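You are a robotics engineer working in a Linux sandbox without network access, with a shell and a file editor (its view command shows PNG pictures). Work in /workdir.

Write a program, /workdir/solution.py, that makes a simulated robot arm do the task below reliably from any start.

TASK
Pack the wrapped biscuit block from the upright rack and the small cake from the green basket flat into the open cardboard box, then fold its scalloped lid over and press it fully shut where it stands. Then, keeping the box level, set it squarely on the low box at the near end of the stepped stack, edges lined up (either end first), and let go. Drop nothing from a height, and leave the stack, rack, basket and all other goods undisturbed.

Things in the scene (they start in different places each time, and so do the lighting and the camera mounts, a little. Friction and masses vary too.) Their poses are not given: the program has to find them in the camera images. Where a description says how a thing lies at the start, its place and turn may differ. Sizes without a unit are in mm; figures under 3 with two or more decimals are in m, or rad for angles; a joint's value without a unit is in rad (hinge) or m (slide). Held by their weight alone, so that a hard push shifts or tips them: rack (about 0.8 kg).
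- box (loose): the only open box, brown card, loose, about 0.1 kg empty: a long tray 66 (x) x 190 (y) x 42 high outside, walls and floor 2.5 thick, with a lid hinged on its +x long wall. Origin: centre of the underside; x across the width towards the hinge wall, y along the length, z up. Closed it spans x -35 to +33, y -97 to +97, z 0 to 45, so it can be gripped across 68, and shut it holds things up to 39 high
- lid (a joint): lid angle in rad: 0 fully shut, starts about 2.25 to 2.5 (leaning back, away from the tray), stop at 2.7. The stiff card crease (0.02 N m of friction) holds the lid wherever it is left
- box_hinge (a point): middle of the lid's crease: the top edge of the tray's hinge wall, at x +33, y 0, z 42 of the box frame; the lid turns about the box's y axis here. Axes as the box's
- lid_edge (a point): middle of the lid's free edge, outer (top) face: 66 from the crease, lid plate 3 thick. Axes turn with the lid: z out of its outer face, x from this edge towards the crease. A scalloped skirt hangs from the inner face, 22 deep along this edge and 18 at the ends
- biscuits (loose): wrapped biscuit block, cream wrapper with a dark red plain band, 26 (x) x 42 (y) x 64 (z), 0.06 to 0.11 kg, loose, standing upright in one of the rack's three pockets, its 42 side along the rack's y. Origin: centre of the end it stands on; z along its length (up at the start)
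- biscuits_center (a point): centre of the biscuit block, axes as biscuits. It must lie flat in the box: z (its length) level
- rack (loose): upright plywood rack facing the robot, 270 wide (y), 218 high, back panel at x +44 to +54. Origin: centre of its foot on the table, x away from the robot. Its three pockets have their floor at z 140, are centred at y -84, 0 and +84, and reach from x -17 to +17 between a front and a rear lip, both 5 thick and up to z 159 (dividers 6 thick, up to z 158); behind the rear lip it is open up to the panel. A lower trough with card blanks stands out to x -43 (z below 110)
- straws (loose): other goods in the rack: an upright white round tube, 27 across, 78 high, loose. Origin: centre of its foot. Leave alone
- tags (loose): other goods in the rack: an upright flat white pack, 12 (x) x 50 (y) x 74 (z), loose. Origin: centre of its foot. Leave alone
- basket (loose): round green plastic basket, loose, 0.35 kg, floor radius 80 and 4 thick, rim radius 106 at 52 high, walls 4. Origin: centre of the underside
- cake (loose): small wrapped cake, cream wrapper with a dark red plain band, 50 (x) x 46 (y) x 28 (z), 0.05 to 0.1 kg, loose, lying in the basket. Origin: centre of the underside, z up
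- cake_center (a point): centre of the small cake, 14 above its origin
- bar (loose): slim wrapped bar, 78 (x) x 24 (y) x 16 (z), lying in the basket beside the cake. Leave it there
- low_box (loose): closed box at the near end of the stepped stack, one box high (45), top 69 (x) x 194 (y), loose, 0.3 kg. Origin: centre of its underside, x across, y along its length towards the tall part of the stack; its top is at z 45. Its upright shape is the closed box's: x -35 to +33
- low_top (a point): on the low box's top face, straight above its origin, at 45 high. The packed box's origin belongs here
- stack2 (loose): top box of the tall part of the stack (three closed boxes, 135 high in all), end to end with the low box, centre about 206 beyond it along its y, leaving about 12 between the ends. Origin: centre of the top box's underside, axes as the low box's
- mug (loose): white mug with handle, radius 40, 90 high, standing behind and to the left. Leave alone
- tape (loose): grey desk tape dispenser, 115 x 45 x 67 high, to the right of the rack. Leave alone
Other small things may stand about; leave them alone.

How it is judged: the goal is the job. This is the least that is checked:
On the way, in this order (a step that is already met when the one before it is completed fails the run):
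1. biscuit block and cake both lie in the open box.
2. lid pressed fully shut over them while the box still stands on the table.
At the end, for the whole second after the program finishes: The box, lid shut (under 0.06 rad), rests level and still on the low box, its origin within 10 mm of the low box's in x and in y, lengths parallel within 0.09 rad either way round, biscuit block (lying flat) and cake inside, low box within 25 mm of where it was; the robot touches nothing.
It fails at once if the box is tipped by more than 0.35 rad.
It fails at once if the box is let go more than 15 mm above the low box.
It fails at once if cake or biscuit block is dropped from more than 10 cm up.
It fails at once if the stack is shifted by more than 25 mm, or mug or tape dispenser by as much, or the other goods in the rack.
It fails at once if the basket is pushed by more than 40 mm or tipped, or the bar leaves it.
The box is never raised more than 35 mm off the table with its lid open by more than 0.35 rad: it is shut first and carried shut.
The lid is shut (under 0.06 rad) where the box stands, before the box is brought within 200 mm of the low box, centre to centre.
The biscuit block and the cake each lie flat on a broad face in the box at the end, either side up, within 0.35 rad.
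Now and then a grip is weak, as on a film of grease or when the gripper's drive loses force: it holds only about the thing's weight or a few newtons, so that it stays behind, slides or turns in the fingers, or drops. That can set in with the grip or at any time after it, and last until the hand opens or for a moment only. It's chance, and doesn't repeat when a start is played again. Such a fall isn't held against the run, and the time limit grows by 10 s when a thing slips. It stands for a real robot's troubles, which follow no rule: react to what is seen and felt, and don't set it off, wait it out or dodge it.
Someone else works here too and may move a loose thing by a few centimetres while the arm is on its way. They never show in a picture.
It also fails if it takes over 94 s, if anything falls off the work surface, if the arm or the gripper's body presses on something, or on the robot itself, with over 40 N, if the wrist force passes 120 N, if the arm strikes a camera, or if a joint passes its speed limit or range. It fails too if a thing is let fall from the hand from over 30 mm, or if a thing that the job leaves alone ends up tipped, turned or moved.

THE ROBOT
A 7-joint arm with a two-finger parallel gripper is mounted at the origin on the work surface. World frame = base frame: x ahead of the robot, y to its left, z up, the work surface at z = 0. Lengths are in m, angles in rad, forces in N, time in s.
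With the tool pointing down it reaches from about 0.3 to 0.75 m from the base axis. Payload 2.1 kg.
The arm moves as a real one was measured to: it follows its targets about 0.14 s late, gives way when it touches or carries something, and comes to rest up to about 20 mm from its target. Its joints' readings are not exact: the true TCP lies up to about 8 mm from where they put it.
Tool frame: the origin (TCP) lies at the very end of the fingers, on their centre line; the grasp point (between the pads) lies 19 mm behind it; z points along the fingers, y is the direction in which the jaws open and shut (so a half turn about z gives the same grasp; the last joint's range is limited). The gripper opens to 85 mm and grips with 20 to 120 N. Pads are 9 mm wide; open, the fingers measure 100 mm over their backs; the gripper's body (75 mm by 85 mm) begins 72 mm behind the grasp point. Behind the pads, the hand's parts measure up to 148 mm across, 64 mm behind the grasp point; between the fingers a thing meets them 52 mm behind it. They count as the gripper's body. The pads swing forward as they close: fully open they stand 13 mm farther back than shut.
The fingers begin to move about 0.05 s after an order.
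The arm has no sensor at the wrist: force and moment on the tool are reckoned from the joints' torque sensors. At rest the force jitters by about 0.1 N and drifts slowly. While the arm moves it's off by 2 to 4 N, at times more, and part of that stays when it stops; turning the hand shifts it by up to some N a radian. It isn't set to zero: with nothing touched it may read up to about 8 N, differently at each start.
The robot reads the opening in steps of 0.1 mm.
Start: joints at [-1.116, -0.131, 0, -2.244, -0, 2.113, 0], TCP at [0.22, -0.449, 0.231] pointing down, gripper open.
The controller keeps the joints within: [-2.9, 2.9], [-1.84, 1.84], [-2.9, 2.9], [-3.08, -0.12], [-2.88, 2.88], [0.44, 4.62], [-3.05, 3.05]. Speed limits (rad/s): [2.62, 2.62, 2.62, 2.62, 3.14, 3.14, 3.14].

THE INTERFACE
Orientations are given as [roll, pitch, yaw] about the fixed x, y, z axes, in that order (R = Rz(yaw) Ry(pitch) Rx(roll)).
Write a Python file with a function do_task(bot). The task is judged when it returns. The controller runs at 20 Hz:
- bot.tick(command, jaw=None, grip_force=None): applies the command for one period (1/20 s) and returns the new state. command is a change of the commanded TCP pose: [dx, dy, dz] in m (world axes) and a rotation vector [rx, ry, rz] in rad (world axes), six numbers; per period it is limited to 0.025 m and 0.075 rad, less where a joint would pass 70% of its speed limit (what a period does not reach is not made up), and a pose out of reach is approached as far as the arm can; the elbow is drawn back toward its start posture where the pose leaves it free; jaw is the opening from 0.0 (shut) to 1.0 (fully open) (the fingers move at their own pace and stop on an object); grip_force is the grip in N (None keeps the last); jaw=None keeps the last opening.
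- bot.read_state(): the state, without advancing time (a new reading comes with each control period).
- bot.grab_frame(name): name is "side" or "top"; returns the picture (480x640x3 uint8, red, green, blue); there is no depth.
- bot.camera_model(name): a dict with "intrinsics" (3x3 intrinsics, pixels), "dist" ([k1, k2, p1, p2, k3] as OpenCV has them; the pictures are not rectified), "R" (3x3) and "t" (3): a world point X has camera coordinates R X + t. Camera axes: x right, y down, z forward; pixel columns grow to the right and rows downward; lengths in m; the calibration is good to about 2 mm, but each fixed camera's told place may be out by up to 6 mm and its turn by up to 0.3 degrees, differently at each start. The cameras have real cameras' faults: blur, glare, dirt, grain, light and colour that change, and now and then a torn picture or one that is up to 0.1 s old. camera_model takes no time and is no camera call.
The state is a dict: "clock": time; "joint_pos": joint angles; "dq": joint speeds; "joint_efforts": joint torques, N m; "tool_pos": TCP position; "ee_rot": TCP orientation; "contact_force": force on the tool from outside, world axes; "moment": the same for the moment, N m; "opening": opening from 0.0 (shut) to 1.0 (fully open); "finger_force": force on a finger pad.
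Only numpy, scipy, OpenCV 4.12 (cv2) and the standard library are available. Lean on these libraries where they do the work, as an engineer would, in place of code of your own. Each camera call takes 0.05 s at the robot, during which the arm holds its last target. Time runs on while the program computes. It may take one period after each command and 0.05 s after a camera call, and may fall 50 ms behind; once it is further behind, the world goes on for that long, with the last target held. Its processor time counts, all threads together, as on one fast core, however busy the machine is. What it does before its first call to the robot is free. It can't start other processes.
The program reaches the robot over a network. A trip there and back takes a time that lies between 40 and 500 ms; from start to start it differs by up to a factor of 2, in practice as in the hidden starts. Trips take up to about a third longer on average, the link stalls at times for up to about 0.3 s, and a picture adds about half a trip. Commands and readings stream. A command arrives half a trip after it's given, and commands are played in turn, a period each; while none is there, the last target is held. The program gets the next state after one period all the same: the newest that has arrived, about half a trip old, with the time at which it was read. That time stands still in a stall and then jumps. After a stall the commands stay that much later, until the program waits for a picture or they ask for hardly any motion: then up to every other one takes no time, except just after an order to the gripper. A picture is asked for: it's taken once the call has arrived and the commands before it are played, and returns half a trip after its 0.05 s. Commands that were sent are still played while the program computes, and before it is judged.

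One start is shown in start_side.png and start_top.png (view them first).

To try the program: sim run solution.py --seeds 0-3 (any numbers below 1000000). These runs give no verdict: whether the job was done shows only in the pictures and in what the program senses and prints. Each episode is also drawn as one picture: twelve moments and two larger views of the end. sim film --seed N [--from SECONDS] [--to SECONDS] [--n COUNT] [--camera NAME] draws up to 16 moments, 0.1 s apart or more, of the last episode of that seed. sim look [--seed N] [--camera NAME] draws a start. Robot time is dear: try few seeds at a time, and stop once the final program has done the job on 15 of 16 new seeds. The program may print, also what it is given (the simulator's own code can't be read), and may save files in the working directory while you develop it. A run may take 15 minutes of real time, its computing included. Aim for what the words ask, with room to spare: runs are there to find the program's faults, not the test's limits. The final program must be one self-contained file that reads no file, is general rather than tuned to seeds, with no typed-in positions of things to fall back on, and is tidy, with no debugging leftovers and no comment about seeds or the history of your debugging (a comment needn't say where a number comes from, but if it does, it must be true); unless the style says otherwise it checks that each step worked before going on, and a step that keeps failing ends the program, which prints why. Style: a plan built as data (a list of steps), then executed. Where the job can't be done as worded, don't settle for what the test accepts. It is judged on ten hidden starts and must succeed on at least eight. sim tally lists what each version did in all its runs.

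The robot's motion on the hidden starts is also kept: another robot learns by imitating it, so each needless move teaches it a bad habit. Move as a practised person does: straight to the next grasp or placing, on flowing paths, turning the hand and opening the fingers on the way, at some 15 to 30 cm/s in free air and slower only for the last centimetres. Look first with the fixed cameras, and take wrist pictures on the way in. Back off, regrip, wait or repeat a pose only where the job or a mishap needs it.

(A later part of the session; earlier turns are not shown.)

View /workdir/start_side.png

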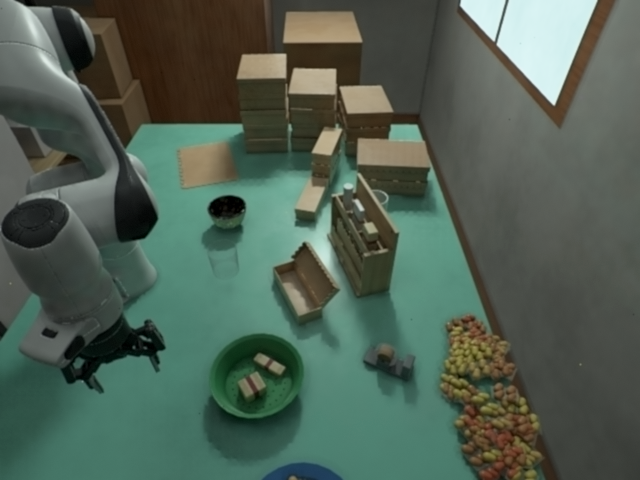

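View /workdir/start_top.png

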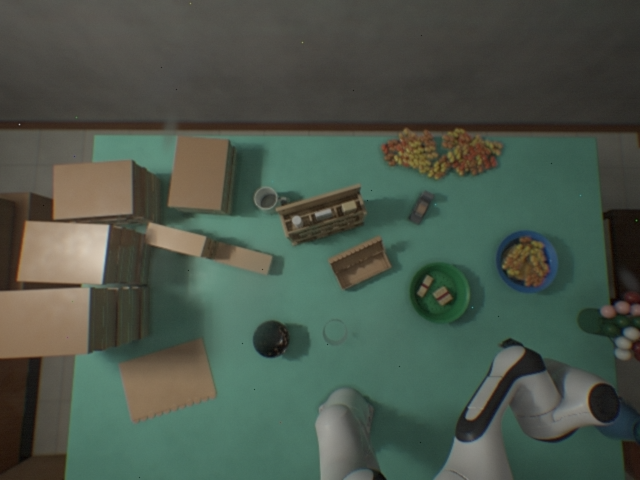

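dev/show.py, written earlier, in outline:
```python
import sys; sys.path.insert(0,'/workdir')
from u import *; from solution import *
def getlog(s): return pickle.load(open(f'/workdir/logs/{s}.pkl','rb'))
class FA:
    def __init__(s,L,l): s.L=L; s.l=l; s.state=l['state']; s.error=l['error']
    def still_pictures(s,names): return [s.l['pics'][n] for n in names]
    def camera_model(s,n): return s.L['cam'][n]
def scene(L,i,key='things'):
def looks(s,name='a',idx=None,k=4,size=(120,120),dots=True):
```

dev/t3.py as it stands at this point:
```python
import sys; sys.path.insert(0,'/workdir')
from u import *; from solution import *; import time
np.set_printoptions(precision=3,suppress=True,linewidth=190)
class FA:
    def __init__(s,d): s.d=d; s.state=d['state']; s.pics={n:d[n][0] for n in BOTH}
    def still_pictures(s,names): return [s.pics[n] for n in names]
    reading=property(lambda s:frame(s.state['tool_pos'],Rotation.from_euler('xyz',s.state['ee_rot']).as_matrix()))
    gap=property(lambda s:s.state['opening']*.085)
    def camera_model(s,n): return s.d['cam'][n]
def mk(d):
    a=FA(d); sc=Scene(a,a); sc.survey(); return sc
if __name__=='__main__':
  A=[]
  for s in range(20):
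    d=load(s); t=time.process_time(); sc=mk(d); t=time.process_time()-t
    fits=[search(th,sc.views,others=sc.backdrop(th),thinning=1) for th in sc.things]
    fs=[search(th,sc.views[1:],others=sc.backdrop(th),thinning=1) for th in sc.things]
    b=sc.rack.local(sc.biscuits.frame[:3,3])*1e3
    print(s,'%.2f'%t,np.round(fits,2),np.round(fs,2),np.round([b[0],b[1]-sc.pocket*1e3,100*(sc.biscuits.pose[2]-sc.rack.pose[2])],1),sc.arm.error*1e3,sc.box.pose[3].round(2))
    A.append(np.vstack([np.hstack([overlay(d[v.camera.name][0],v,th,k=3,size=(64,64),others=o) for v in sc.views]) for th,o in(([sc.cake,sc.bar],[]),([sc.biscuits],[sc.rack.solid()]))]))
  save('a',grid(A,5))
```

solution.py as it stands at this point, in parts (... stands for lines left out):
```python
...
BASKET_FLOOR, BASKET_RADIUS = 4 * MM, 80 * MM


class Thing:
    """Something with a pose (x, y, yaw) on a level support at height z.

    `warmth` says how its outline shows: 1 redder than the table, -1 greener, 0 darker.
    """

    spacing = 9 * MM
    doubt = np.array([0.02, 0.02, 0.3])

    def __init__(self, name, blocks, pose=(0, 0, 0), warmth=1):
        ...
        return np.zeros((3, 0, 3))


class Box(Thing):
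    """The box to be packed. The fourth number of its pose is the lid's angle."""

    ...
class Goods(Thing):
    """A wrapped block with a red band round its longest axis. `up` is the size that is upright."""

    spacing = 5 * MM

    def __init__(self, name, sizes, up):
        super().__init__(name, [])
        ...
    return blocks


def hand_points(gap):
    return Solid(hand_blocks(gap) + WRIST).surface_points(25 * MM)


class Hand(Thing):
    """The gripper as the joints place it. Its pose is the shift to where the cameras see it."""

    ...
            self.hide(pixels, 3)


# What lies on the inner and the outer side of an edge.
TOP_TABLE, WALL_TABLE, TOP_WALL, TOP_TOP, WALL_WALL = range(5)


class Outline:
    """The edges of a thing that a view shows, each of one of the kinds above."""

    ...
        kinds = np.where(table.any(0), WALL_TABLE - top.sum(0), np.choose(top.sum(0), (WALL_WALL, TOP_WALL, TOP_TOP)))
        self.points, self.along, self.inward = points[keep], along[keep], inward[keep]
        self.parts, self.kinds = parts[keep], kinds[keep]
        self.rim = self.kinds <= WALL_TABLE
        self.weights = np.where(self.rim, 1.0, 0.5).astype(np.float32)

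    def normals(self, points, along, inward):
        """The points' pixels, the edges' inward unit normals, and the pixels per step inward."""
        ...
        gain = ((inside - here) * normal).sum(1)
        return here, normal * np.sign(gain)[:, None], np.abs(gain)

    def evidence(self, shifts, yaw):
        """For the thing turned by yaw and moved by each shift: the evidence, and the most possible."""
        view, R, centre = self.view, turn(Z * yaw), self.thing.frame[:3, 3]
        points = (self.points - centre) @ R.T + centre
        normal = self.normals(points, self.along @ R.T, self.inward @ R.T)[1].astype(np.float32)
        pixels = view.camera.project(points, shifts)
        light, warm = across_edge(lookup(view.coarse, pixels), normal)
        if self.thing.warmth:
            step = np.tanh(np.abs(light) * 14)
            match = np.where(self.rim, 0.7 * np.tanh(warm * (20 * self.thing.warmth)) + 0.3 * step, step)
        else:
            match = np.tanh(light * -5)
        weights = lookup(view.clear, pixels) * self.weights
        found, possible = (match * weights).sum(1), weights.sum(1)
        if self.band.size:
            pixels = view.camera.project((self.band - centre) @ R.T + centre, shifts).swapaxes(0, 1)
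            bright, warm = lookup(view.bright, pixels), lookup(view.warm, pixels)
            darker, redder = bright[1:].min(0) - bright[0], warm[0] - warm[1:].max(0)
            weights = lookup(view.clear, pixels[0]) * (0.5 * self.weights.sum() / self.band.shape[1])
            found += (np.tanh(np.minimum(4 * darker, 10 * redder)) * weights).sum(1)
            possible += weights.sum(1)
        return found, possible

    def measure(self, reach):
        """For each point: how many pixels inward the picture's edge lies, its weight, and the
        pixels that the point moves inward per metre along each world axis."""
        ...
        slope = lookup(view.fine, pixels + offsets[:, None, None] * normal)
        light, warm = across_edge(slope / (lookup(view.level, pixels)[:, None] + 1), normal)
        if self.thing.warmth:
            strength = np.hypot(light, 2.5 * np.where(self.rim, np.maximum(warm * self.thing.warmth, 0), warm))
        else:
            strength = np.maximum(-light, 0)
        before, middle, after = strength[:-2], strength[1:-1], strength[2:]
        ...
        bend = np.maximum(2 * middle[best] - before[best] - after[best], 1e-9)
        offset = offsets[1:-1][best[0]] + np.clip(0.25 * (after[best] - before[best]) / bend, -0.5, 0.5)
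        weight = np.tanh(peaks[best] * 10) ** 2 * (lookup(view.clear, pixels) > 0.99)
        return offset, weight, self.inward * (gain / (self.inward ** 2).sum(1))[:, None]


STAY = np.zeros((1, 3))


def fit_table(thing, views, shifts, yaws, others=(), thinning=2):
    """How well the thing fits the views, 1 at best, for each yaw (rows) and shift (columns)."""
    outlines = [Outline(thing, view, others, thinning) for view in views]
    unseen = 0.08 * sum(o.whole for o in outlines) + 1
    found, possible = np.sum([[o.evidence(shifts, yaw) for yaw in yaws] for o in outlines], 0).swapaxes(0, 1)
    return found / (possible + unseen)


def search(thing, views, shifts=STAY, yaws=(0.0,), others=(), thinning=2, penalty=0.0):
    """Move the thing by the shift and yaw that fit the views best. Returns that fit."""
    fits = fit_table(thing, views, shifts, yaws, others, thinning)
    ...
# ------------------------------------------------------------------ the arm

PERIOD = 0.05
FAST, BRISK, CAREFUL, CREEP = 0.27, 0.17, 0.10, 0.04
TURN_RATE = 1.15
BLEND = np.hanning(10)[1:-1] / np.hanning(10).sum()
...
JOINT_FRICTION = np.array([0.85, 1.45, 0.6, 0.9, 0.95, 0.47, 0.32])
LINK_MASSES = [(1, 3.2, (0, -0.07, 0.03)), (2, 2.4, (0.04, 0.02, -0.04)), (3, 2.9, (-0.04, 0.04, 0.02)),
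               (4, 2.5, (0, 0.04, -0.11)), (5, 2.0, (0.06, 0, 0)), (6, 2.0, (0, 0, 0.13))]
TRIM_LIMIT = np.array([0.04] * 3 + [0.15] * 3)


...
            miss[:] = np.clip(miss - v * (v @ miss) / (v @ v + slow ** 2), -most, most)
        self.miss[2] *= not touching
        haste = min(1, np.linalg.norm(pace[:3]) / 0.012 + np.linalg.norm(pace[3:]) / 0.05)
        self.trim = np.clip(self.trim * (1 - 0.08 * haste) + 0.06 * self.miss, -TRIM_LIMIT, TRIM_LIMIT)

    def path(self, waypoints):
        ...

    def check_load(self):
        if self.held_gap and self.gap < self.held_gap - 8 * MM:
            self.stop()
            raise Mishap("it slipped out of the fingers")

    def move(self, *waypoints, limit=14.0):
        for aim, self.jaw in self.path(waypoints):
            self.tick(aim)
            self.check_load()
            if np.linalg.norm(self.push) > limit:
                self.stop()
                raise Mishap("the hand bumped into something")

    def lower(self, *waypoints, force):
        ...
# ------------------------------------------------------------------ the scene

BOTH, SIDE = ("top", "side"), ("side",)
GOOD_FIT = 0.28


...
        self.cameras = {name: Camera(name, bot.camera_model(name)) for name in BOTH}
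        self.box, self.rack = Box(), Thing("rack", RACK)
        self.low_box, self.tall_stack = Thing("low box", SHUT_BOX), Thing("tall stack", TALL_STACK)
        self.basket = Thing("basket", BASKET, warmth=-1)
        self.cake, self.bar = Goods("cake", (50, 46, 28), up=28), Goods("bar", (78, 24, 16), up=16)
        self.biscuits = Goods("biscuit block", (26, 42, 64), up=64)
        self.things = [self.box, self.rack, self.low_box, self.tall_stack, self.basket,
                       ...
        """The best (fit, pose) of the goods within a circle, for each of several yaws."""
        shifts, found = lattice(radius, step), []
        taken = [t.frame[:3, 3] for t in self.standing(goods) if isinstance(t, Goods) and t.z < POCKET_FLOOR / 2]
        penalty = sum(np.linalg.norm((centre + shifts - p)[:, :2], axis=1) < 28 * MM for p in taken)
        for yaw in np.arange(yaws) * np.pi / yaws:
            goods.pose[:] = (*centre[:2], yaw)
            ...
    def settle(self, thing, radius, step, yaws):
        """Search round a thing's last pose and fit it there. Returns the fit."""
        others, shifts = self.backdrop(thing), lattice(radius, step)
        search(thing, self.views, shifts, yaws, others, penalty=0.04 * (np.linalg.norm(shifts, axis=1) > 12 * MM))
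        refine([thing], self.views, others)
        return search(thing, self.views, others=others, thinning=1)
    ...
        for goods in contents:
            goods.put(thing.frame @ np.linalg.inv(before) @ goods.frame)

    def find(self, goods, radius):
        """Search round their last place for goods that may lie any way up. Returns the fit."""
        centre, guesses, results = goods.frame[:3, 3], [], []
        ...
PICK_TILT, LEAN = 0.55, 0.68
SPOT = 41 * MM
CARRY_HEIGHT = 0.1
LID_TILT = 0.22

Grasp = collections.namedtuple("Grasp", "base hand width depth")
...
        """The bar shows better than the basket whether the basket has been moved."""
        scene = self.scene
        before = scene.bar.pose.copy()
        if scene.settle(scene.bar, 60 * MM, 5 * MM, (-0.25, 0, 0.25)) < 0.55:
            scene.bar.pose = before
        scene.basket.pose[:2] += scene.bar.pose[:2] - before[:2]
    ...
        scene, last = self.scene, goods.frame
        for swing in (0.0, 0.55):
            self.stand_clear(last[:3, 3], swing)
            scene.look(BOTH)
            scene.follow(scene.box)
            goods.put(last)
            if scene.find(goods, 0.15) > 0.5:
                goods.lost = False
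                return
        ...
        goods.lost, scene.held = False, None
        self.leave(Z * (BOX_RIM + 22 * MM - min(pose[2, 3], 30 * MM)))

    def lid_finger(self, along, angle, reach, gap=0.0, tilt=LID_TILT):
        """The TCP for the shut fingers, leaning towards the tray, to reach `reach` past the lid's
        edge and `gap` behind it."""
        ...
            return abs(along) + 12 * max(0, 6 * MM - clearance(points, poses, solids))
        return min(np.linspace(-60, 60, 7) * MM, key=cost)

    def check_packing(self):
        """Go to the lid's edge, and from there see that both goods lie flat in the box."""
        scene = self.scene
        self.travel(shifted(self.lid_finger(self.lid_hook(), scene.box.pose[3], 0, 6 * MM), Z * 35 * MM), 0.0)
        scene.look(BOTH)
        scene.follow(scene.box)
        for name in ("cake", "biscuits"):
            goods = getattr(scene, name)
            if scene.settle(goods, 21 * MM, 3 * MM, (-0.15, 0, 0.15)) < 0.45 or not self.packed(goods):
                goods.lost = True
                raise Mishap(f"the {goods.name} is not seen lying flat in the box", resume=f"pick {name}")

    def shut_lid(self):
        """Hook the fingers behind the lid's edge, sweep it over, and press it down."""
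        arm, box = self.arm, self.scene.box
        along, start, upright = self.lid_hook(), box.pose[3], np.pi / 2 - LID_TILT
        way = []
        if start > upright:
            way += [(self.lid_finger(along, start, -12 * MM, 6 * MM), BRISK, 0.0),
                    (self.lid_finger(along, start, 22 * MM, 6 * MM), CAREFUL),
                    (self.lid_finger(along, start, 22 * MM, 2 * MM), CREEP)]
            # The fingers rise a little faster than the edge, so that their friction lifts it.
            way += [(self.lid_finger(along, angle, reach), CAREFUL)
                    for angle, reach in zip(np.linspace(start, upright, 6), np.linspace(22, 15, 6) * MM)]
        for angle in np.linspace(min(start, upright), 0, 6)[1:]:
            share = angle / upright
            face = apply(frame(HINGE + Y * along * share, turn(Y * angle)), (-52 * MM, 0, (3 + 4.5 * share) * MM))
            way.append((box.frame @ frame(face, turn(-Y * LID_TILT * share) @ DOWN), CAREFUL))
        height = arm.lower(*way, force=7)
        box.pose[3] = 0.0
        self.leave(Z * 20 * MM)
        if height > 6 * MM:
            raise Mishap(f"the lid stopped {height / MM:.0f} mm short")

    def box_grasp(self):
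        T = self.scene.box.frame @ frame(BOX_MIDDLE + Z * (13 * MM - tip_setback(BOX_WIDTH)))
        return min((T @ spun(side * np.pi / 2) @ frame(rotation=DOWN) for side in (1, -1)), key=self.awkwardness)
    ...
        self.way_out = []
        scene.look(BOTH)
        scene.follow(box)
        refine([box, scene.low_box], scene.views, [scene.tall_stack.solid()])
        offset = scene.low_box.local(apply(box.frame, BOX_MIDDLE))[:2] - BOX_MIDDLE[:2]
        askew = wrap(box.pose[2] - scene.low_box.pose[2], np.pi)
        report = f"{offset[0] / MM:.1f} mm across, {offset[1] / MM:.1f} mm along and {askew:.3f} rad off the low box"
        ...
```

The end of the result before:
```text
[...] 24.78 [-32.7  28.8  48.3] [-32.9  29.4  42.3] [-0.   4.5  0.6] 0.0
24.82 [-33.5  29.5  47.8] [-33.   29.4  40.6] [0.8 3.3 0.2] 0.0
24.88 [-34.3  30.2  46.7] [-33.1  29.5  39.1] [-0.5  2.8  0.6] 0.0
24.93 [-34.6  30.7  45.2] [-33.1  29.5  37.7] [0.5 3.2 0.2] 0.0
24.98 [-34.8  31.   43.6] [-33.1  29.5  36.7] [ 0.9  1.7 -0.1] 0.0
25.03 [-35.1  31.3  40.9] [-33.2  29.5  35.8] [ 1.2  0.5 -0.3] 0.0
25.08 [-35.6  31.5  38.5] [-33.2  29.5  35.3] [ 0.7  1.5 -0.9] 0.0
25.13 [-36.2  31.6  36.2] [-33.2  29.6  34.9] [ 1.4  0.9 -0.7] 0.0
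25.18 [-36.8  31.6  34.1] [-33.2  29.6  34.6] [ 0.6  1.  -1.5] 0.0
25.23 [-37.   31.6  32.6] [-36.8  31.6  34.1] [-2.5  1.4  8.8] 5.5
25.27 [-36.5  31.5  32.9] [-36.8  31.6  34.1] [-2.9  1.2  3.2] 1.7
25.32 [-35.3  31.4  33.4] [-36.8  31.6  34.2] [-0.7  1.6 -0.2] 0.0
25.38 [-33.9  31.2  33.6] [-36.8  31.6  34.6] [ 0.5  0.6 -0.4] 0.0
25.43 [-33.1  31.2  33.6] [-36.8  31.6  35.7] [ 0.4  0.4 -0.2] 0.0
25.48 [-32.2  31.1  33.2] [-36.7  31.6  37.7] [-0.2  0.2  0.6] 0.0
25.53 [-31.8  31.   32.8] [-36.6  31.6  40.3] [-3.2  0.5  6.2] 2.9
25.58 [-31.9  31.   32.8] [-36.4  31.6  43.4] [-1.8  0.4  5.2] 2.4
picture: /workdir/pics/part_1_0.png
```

```bash
cd /workdir/dev; python3 - <<'E'
from show import *
L=getlog(0); A=[]; sc5=scene(L,5)
for i in (5,6,7):
    sc=scene(L,i); v=sc.views[-1]; pic=L['looks'][i]['pics']['side']; c=sc5.box.frame[:3,3]+Z*.05
    sc.box.pose[:3]=sc5.box.pose[:3]
    if i>5: sc.box.pose[3]=0
    A.append(overlay(pic,v,[sc.box,Hand(sc.arm.reading,sc.arm.gap,sc.arm.error)],k=8,size=(80,110),centre=c+X*.02))
save('a',np.hstack(A))
E
```

View /workdir/pics/a.png

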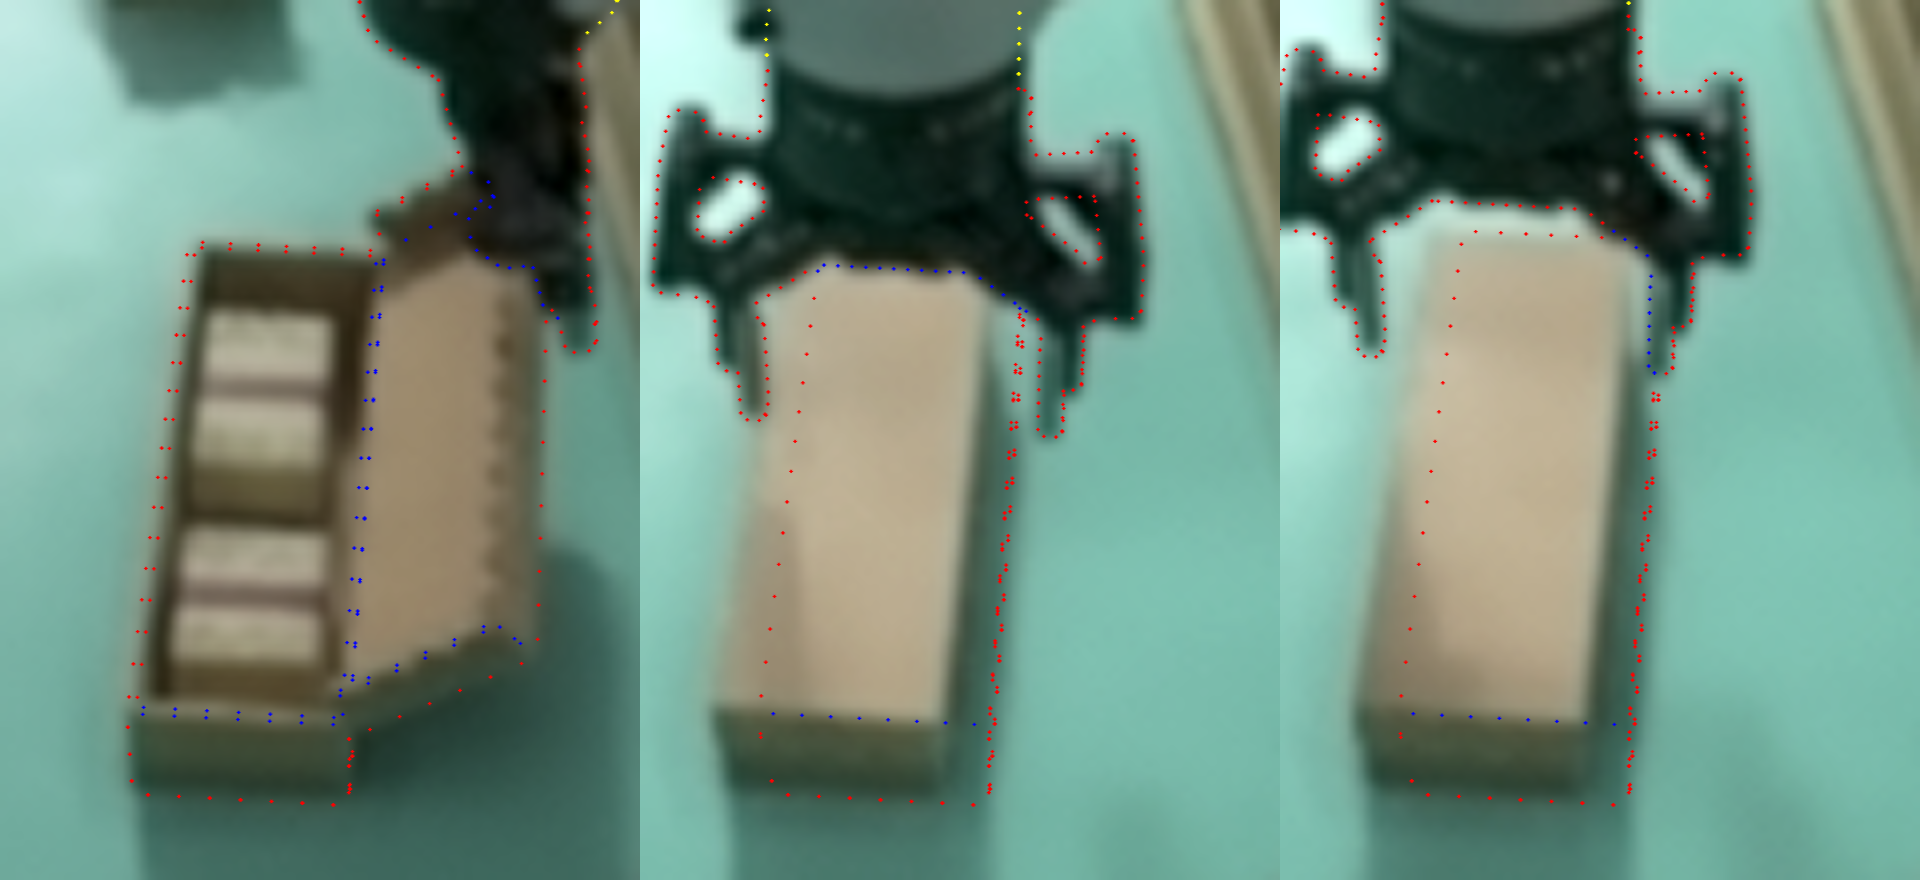

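```bash
cd /workdir; cat > dev/film.py <<'E'
import sys,subprocess,cv2,numpy as np
seed,cam,x,y,w,h=sys.argv[1],sys.argv[2],*map(float,sys.argv[3:7]); A=[]
for t in sys.argv[7:]:
    o=subprocess.run(['sim','film','--seed',seed,'--from',t,'--to',t,'--n','1','--camera',cam],capture_output=True,text=True); p=o.stdout.split()[-1]
    im=cv2.imread(p); H,W=im.shape[:2]; print(im.shape)
    k=W/640; c=cv2.resize(im[int(y*k):int((y+h)*k),int(x*k):int((x+w)*k)],(480,int(480*h/w)),interpolation=cv2.INTER_CUBIC); cv2.putText(c,t,(3,18),0,.6,(0,255,255),2); A.append(c)
while len(A)%4: A.append(A[0]*0)
cv2.imwrite('/workdir/pics/f.png',np.vstack([np.hstack(A[i:i+4]) for i in range(0,len(A),4)]))
E
sim film --seed 0 --from 18.5 --to 19.4 --n 4; python3 -c "
import cv2,glob,os;p=max(glob.glob('/workdir/pics/part*'),key=os.path.getmtime);print(p,cv2.imread(p).shape)"; sim film --seed 0 --from 18.5 --to 18.6 --n 1;  python3 -c "
import cv2,glob,os;p=max(glob.glob('/workdir/pics/part*'),key=os.path.getmtime);print(p,cv2.imread(p).shape)"
```

```text
picture: /workdir/pics/part_2_0.png
/workdir/pics/part_2_0.png (900, 1200, 3)
picture: /workdir/pics/part_3_0.png
/workdir/pics/part_3_0.png (450, 1200, 3)
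```

```bash
cd /workdir; cat > dev/film.py <<'E'
# film.py seed cam x y w h t0 t1 n  (crop given in 640x480 pixels)
import sys,subprocess,cv2,numpy as np
seed,cam,x,y,w,h,t0,t1,n=sys.argv[1],sys.argv[2],*map(float,sys.argv[3:10]); A=[]; ts=np.linspace(t0,t1,int(n))
for i in range(0,len(ts),4):
    o=subprocess.run(['sim','film','--seed',seed,'--from',str(ts[i]),'--to',str(ts[i+3]),'--n','4','--camera',cam],capture_output=True,text=True); im=cv2.imread(o.stdout.split()[-1]); k=600/640
    for j in range(4):
        f=im[450*(j//2):,600*(j%2):]
        if f.size==0: continue
        c=cv2.resize(f[int(y*k):int((y+h)*k),int(x*k):int((x+w)*k)],(480,int(480*h/w)),interpolation=cv2.INTER_CUBIC); cv2.putText(c,'%.2f'%ts[i+j],(3,18),0,.6,(0,255,255),2); A.append(c)
while len(A)%4: A.append(A[0]*0)
cv2.imwrite('/workdir/pics/f.png',np.vstack([np.hstack(A[i:i+4]) for i in range(0,len(A),4)]))
E
python3 dev/film.py 0 side 275 235 100 120 18.3 19.62 12
```

View /workdir/pics/f.png

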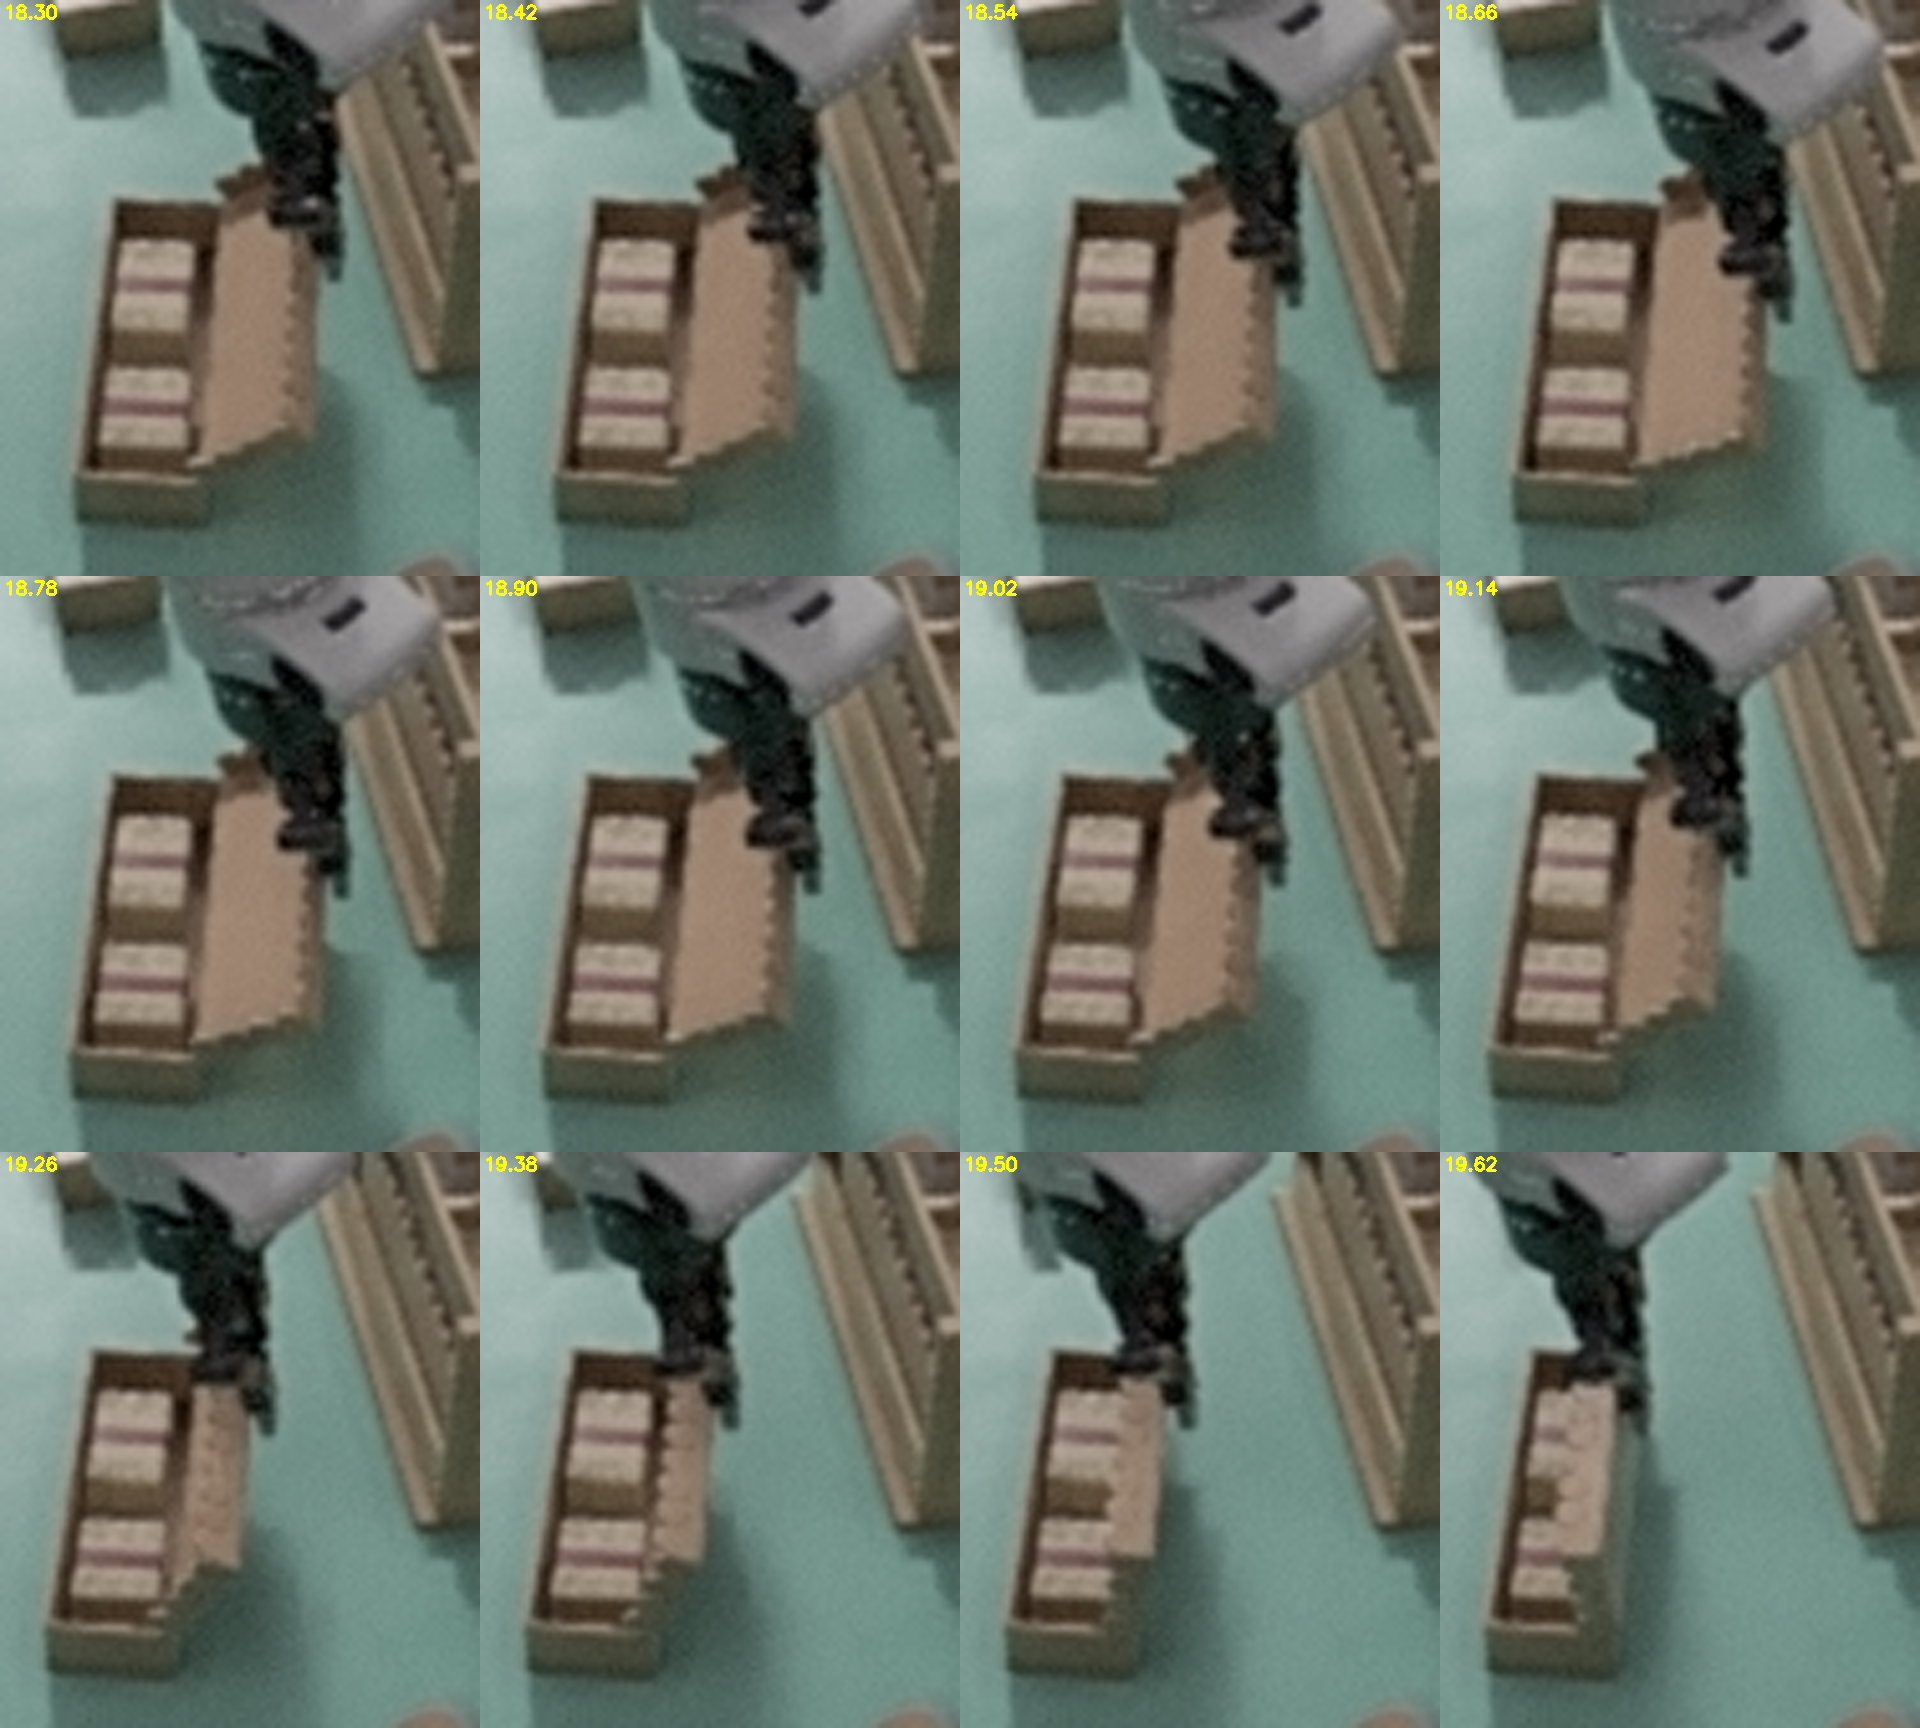

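```bash
cd /workdir; cat > dev/ed.py <<'E'
P='/workdir/solution.py'
s=open(P).read()
def rep(a,b):
    global s
    assert s.count(a)==1,(s.count(a),a); s=s.replace(a,b)
def span(a,b,new):
    global s
    assert s.count(a)==1,(s.count(a),a)
    i=s.index(a); j=s.index(b,i+1) if b else len(s); s=s[:i]+new+s[j:]
def done(): open(P,'w').write(s)
E
cd dev; python3 - <<'E'
from ed import *
rep('''# What lies on the inner and the outer side of an edge.
TOP_TABLE, WALL_TABLE, TOP_WALL, TOP_TOP, WALL_WALL = range(5)


''','')
rep('''class Thing:
''','''# Kinds of edge, by what lies on their inner and outer side: an upward face, an upright one, the table.
TOP_TABLE, WALL_TABLE, TOP_WALL, TOP_TOP, WALL_WALL = range(5)
# Log-odds of an edge of each kind, as weights on how much the picture gets redder inward, brighter
# inward, changes brightness either way, and a constant.
CARD_EDGES = np.float32([[5.5, 1.3, 2.2, -3.1], [4.2, -1.2, 2.7, -2.9], [0.5, 1.9, 2.0, -1.3],
                         [0, 0, 2.4, -1.0], [0, 0, 1.9, -0.8]])
WRAPPER_EDGES = np.float32([[4.0, 1.5, 1.5, -3.4], [4.3, 0, 0.5, -2.4], [0.8, 2.2, 2.0, -1.8],
                            [0, 3.0, 1.8, -2.0], [0, 0.5, 0.8, -0.3]])
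BASKET_EDGES = np.float32([[-4.5, -0.5, 1.5, -2.2]] * 5)


class Thing:
''')
rep('''    spacing = 9 * MM
''','''    spacing, edges = 9 * MM, CARD_EDGES
''')
rep('''    spacing = 5 * MM
''','''    spacing, edges = 5 * MM, WRAPPER_EDGES
''')
rep('''class Box(Thing):''','''class Basket(Thing):
    edges = BASKET_EDGES

    def __init__(self):
        super().__init__("basket", BASKET, warmth=-1)


class Box(Thing):''')
rep('Thing("basket", BASKET, warmth=-1)\n        self.cake','Basket()\n        self.cake')
rep('''        self.rim = self.kinds <= WALL_TABLE
        self.weights = np.where(self.rim, 1.0, 0.5).astype(np.float32)
''','''        self.rim, self.odds = self.kinds <= WALL_TABLE, thing.edges[self.kinds].T
''')
span('    def evidence(','    def measure(','''    def evidence(self, shifts, yaw):
        """The summed log-odds of the thing being there, turned by yaw and moved by each shift."""
        view, R, centre = self.view, turn(Z * yaw), self.thing.frame[:3, 3]
        points = (self.points - centre) @ R.T + centre
        normal = self.normals(points, self.along @ R.T, self.inward @ R.T)[1].astype(np.float32)
        pixels = view.camera.project(points, shifts)
        light, warm = across_edge(lookup(view.coarse, pixels), normal)
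        light, (redder, brighter, either, constant) = np.tanh(12 * light), self.odds
        odds = redder * np.tanh(25 * warm) + brighter * light + either * np.abs(light) + constant
        total = (np.maximum(odds, -2.5) * lookup(view.clear, pixels)).sum(1)
        if self.band.size:
            pixels = view.camera.project((self.band - centre) @ R.T + centre, shifts).swapaxes(0, 1)
            bright, warm = lookup(view.bright, pixels), lookup(view.warm, pixels)
            stripe = np.minimum(4 * (bright[1:].min(0) - bright[0]), 14 * (warm[0] - warm[1:].max(0)))
            total += self.whole * ((1.5 * np.tanh(stripe) - 0.4) * lookup(view.clear, pixels[0])).mean(1)
        return total

''')
rep('''            strength = np.hypot(light, 2.5 * np.where(self.rim, np.maximum(warm * self.thing.warmth, 0), warm))
''','''            light = np.where((self.odds[1] > 1.6) & ~self.rim, np.maximum(light, 0), light)
            strength = np.hypot(light, 2.5 * np.where(self.rim, np.maximum(warm * self.thing.warmth, 0), warm))
''')
rep('''        return offset, weight, self.inward''','''        weight *= np.where(self.odds[3] < -1.1, 1, 0.4)
        return offset, weight, self.inward''')
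span('def fit_table(','def search(','''def fit_table(thing, views, shifts, yaws, others=(), thinning=2):
    """How well the thing fits, for each yaw (rows) and shift (columns): the mean log-odds of its
    edges in the view that shows it best, with the other view's evidence added."""
    outlines = [Outline(thing, view, others, thinning) for view in views]
    evidence = np.sum([[o.evidence(shifts, yaw) for yaw in yaws] for o in outlines], 0)
    return evidence / max(1, *(o.whole for o in outlines))


''')
rep('''    """How well the thing fits, for each yaw (rows) and shift (columns): the mean log-odds of its
    edges in the view that shows it best, with the other view's evidence added."""''','''    """How well the thing fits, for each yaw (rows) and shift (columns): the views' log-odds per
    point of its outline. Hidden parts count neither for nor against."""''')
rep('GOOD_FIT = 0.28','GOOD_FIT = 0.4')
rep("penalty=0.04 * (","penalty=0.12 * (")
rep("penalty = sum(np","penalty = 9 * sum(np")
# lid
span('    def lid_finger(','    def check_packing(','''    def far_finger(self, point, tilt, beyond=(0, 0, 0)):
        """The TCP for the open hand, leaning towards the tray by `tilt`, to have the end of its far
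        finger's pad `beyond` (along its lean and down its length) a point of the box."""
        leaning = self.scene.box.frame @ frame(point, turn(-Y * tilt) @ DOWN)
        return leaning @ frame(beyond) @ frame((-FULL_GAP / 2, 0, tip_setback(FULL_GAP))) @ spun(-np.pi / 2)

    def behind_lid(self, hook, angle, reach, gap=0.0):
        """The TCP with the far finger reaching `reach` past the lid's edge, `gap` behind it."""
        along, tilt = hook
        edge = apply(frame(HINGE + Y * along, turn(Y * angle)), (-68 * MM, 0, 3 * MM))
        return self.far_finger(edge, tilt, (gap, 0, reach))

    def lid_hook(self):
        """Where along the lid to get behind it, and at what tilt: as near the middle and as upright
        as the rack leaves room for."""
        scene, points = self.scene, hand_points(FULL_GAP)
        solids, best = scene.obstacles(scene.box, scene.cake, scene.biscuits), (-np.inf, None)
        hooks = itertools.product(np.linspace(-75, 75, 7) * MM, (0.0, 0.12, 0.24))
        for hook in sorted(hooks, key=lambda h: abs(h[0]) + 0.15 * h[1]):
            poses = [self.behind_lid(hook, scene.box.pose[3], reach, HOOK_GAP) for reach in (HOOK_REACH, 0)]
            best = max(best, (clearance(points, poses, solids), hook))
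            if best[0] > 7 * MM:
                break
        return best[1]

''')
rep("self.travel(shifted(self.lid_finger(self.lid_hook(), scene.box.pose[3], 0, 6 * MM), Z * 35 * MM), 0.0)\n        scene.look(BOTH)","self.travel(self.behind_lid(self.lid_hook(), scene.box.pose[3], -35 * MM, HOOK_GAP), FULL_GAP)\n        scene.look()")
rep("(-0.15, 0, 0.15)) < 0.45","(-0.15, 0, 0.15)) < 0.6")
rep("(-0.25, 0, 0.25)) < 0.55","(-0.25, 0, 0.25)) < 1.2")
rep("scene.find(goods, 0.15) > 0.5","scene.find(goods, 0.15) > 1.0")
span('    def shut_lid(','    def box_grasp(','''    def shut_lid(self):
        """Hook a finger behind the lid's edge, sweep it over, and press it down."""
        arm, box = self.arm, self.scene.box
        hook = along, tilt = self.lid_hook()
        start, upright, way = box.pose[3], np.pi / 2 - tilt, []
        if start > upright:
            way += [(self.behind_lid(hook, start, -15 * MM, HOOK_GAP), CAREFUL),
                    (self.behind_lid(hook, start, HOOK_REACH, HOOK_GAP), CAREFUL),
                    (self.behind_lid(hook, start, HOOK_REACH, 3 * MM), CREEP)]
            # The finger rises faster than the edge, so that its friction lifts the lid and never jams it.
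            way += [(self.behind_lid(hook, upright + share * (start - upright), (0.5 + 0.5 * share ** 2) * HOOK_REACH), CAREFUL)
                    for share in np.linspace(0.85, 0, 6)]
        for angle in np.linspace(min(start, upright), 0.15, 6)[1:].tolist() + [0.0]:
            share = angle / upright
            face = apply(frame(HINGE + Y * along * share, turn(Y * angle)), (-55 * MM, 0, 3 * MM))
            way.append((self.far_finger(face, tilt * share), CAREFUL if angle else CREEP))
        height = arm.lower(*way, force=6)
        box.pose[3] = 0.0
        self.leave(Z * 15 * MM)
        if height > 6 * MM:
            raise Mishap(f"the lid stopped {height / MM:.0f} mm short")

''')
rep("LID_TILT = 0.22","HOOK_REACH, HOOK_GAP = 24 * MM, 6 * MM")
rep('''def hand_points(gap):
    return Solid(hand_blocks(gap) + WRIST).surface_points(25 * MM)''','''def hand_points(gap):
    """Points on the hand for keeping clear of things, with the fingers' roots taken wide."""
    pad, tip = gap / MM / 2, -tip_setback(gap) / MM
    roots = [strut((pad + 9, tip - 24), (pad + 25, tip - 64), 27, 9, spun(angle)) for angle in (0, np.pi)]
    return Solid(hand_blocks(gap) + roots + WRIST).surface_points(25 * MM)''')
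rep("0.27, 0.17, 0.10, 0.04","0.27, 0.17, 0.10, 0.03")
rep("self.trim * (1 - 0.08 * haste)","self.trim * (1 - TRIM_LEAK * haste)")
rep("TRIM_LIMIT = np.array([0.04] * 3 + [0.15] * 3)","TRIM_LIMIT, TRIM_LEAK = np.array([0.04] * 3 + [0.15] * 3), np.array([0.08, 0.08, 0.015, 0.08, 0.08, 0.08])")
rep('''        self.stop()
        return self.pose[2, 3] - goal[2, 3]''','''        self.stop()
        self.forces.extend([self.state["contact_force"]] * 0)
        return self.pose[2, 3] - goal[2, 3]''') if 0 else None
rep('''            if np.linalg.norm(self.push) > limit:''','''            if np.linalg.norm(self.push) > limit and self.velocity[2] < 0.5 * np.linalg.norm(self.velocity[:3]):''')
rep('''        scene.look(BOTH)
        scene.follow(scene.low_box)
''','''        scene.look(BOTH)
        scene.follow_if_moved(scene.low_box)
''')
rep('''    def find(self, goods, radius):''','''    def follow_if_moved(self, thing):
        """Keep the pose of a thing that is mostly hidden now, unless it plainly lies elsewhere."""
        pose = thing.pose.copy()
        here = search(thing, self.views, others=self.backdrop(thing), thinning=1)
        if self.settle(thing, 45 * MM, 5 * MM, np.linspace(-0.2, 0.2, 5)) < max(here, 0) + GOOD_FIT:
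            thing.pose = pose

    def find(self, goods, radius):''')
rep('''        refine([box, scene.low_box], scene.views, [scene.tall_stack.solid()])
''','')
done()
E
export OMP_NUM_THREADS=1 OPENBLAS_NUM_THREADS=1; python3 t3.py | cut -c1-200; cat > relook.py <<'E'
from show import *
# re-fit logged looks from perturbed priors
def prep(L,i,key='things'):
    sc=scene(L,i,key); h=Hand(sc.arm.reading,sc.arm.gap,sc.arm.error)
    for v in sc.views:
        v.hide_solid(h.solid())
        if sc.held: v.hide_solid(Solid(sc.held.shape(),h.frame@sc.grip))
    return sc
if __name__=='__main__':
  rng=np.random.default_rng(0); L=getlog(0)
  for i in (2,4,5,6,7,9,10,12,13,15):
    sc=prep(L,i); p=sc.box.pose.copy(); out=[]
    if i in(6,7): p[1]-=.03; p[0]-=.003; p[3]=0; sc.cake.lost=sc.biscuits.lost=True
    for k in range(6):
        sc.box.pose=p.copy()
        if k: sc.box.pose[:3]+=rng.uniform(-1,1,3)*[.035,.035,.2]
        f=sc.settle(sc.box,.06,.005,np.linspace(-.3,.3,7)); out.append(np.r_[f,(sc.box.pose-p)[:2]*1e3].round(1))
    print(i,*out,sc.box.pose[3])
  sc=prep(L,5)
  for g in(sc.cake,sc.biscuits): print(sc.settle(g,.021,.003,(-.15,0,.15)),sc.box.local(g.frame[:3,3])*1e3)
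E
python3 relook.py
```

```text
0 1.00 [3.49 2.84 3.85 4.29 3.74 7.3  8.4  2.45] [2.01 1.57 1.29 1.8  1.67 3.75 4.23 1.92] [0. 0. 0.] [-2.203 -0.53   0.054] 2.43
1 1.17 [3.06 2.25 4.39 4.11 1.51 7.31 7.96 1.7 ] [ 1.44  1.28  1.29  1.52 -0.2   3.51  3.91  0.88] [ 0. -0.  0.] [-4.524  1.25   0.435] 2.27
2 0.98 [3.36 2.75 4.15 5.54 3.64 7.04 8.19 2.54] [2.06 1.61 1.71 2.62 1.44 3.61 4.02 2.1 ] [0. 0. 0.] [ 1.628  1.193 -1.137] 2.37
3 1.00 [3.79 2.87 5.19 1.93 4.78 7.61 8.36 2.02] [1.65 1.62 1.66 0.41 2.63 3.68 4.17 1.19] [ 0. -0.  0.] [-2.474  0.52   1.382] 2.31
4 0.97 [3.27 1.54 4.97 2.37 3.5  7.56 7.94 2.23] [0.9  0.44 1.08 0.37 1.11 3.38 3.89 1.41] [0. 0. 0.] [-6.116 -2.295 -0.95 ] 2.4
5 0.99 [4.1  2.12 5.05 4.61 3.   6.45 8.22 1.97] [1.54 1.06 1.19 1.26 1.03 3.45 3.94 1.12] [ 0. -0.  0.] [-4.875 -1.701 -0.124] 2.29
6 0.91 [4.02 2.5  5.58 4.65 3.6  6.85 8.   2.42] [2.34 1.5  1.99 0.87 1.21 3.69 3.88 1.72] [ 0.  0. -0.] [-4.032  0.313  0.541] 2.47
7 0.93 [2.75 2.53 3.6  2.91 1.5  7.14 7.46 0.44] [ 0.91  1.    0.68  0.57 -0.35  3.29  3.67 -0.21] [0. 0. 0.] [-5.787 -0.862  0.436] 2.32
8 1.04 [2.91 1.83 5.11 2.27 4.07 7.53 7.9  1.06] [1.12 1.42 1.12 0.37 1.53 3.53 3.66 0.5 ] [-0. -0.  0.] [-5.181 -3.862  1.114] 2.44
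9 0.91 [3.87 1.65 5.44 2.53 3.48 7.17 7.8  1.12] [1.8  0.58 1.59 0.64 1.4  3.68 3.85 0.21] [0. 0. 0.] [-1.792  0.73  -1.556] 2.44
10 0.99 [2.78 2.06 4.29 5.23 1.73 5.97 7.44 0.36] [ 1.11  0.86  0.98  1.36 -0.43  2.03  3.21 -0.36] [ 0. -0. -0.] [-4.206  1.4    0.703] 2.35
11 0.94 [2.77 1.55 4.38 0.51 1.65 7.06 7.66 1.42] [1.17 0.43 1.17 0.08 0.89 3.65 3.88 0.9 ] [ 0. -0.  0.] [-5.128 -3.157  0.79 ] 2.28
12 1.25 [3.91 1.64 5.63 5.22 1.71 6.97 6.38 1.96] [ 1.96  0.68  2.78  1.97 -0.09  3.29  2.31  1.09] [ 0.  0. -0.] [-5.565  1.731  0.512] 2.34
13 1.38 [3.97 2.28 6.01 5.98 2.46 6.97 7.94 2.06] [1.87 1.07 2.75 2.62 0.66 3.51 3.91 1.12] [ 0. -0. -0.] [-4.508  0.589  0.766] 2.3
14 1.05 [4.2  2.   5.32 4.63 3.73 7.32 7.64 1.7 ] [2.05 0.99 2.09 2.29 1.67 3.62 3.69 0.92] [0. 0. 0.] [-5.195 -0.309  0.098] 2.42
15 1.49 [4.2  2.38 6.16 4.22 2.75 6.95 8.58 2.09] [1.98 1.43 2.1  1.51 0.61 3.37 4.25 1.07] [ 0. -0.  0.] [-4.525  1.279  1.655] 2.41
16 1.52 [3.38 2.55 5.81 2.8  2.59 6.89 8.37 0.59] [1.32 1.36 1.83 0.62 0.4  3.3  4.03 0.04] [0. 0. 0.] [-5.848 -5.096 -0.85 ] 2.43
17 1.52 [3.79 2.33 5.25 4.91 1.67 6.51 8.19 1.49] [1.68 1.41 2.25 0.82 1.32 3.03 3.86 0.67] [0. 0. 0.] [-7.425 -0.063  2.038] 2.3
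18 1.48 [4.85 1.46 4.45 3.88 3.28 7.64 7.37 1.24] [1.84 0.29 1.95 1.22 1.18 3.85 3.45 0.46] [-0. -0.  0.] [-4.189  1.754 -0.734] 2.53
19 1.23 [3.55 2.54 4.19 2.3  3.5  6.22 7.89 3.03] [1.8  1.42 1.23 0.66 1.31 3.43 3.96 2.25] [-0.  0.  0.] [-0.539 -0.345  0.214] 2.32
2 [ 0.9  0.3 -0. ] [ 0.9  0.3 -0.1] [ 0.9  0.4 -0. ] [ 0.9  0.4 -0.1] [ 0.9  0.4 -0. ] [ 0.9  0.3 -0. ] 2.4592410369013376
4 [ 1.4  0.2 -0.6] [ 1.4  0.2 -0.7] [ 1.4  0.3 -0.6] [ 1.4  0.2 -0.7] [ 1.4  0.2 -0.7] [ 1.4  0.2 -0.7] 2.446616668625569
5 [1.2 0.3 0. ] [ 1.2  0.6 -0.2] [ 1.2  0.3 -0.1] [ 1.2  0.3 -0.2] [ 1.2  0.3 -0. ] [ 1.2  0.4 -0. ] 2.429312919295191
6 [3.  0.7 1. ] [3.  0.8 1. ] [3.  0.8 1. ] [3.  0.8 1.1] [3.  0.9 1. ] [3.  0.7 1. ] 0.015208846265460237
7 [3.3 0.4 0.9] [3.3 0.5 0.9] [3.3 0.6 0.9] [3.3 0.4 0.9] [3.3 0.5 0.9] [3.3 0.4 0.9] 0.021278530861649547
9 [ 3.2 -0.   0. ] [3.3 0.  0. ] [ 3.3 -0.  -0. ] [3.2 0.1 0. ] [ 3.2 -0.   0. ] [ 3.3 -0.   0. ] 0.027565812392187774
10 [1.6 0.1 0. ] [ 1.6 -0.   0.1] [ 0.8 -7.9 -2.6] [1.6 0.  0.1] [1.6 0.  0. ] [ 1.6  0.1 -0.1] 0.042314043795451305
12 [ 1.9 -0.5 -0.3] [ 1.9 -0.4 -0.4] [ 1.9 -0.6 -0.2] [ 1.9 -0.6 -0.2] [ 2.2 -6.4 -2.3] [ 1.9 -0.5 -0.2] -0.05415642980010439
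13 [ 0.9 -0.4 -0.3] [ 0.9 -0.5  0. ] [ 0.9 -0.3 -0.1] [ 0.9 -2.7 -1.1] [ 0.9 -0.5 -0.1] [ 0.9  0.2 -0.7] -0.05161962887269309
15 [ 2.3 -3.3 -1.2] [ 2.3 -2.2 -0.8] [ 2.2 -3.6 -1.4] [ 2.3 -2.9 -1.1] [ 2.3 -2.8 -1.2] [ 2.3 -2.9 -1.1] -0.019158004386355815
1.607610575358073 [ -1.562 -40.794   2.5  ]
1.8392254169170672 [-3.964 44.029  2.5  ]
```

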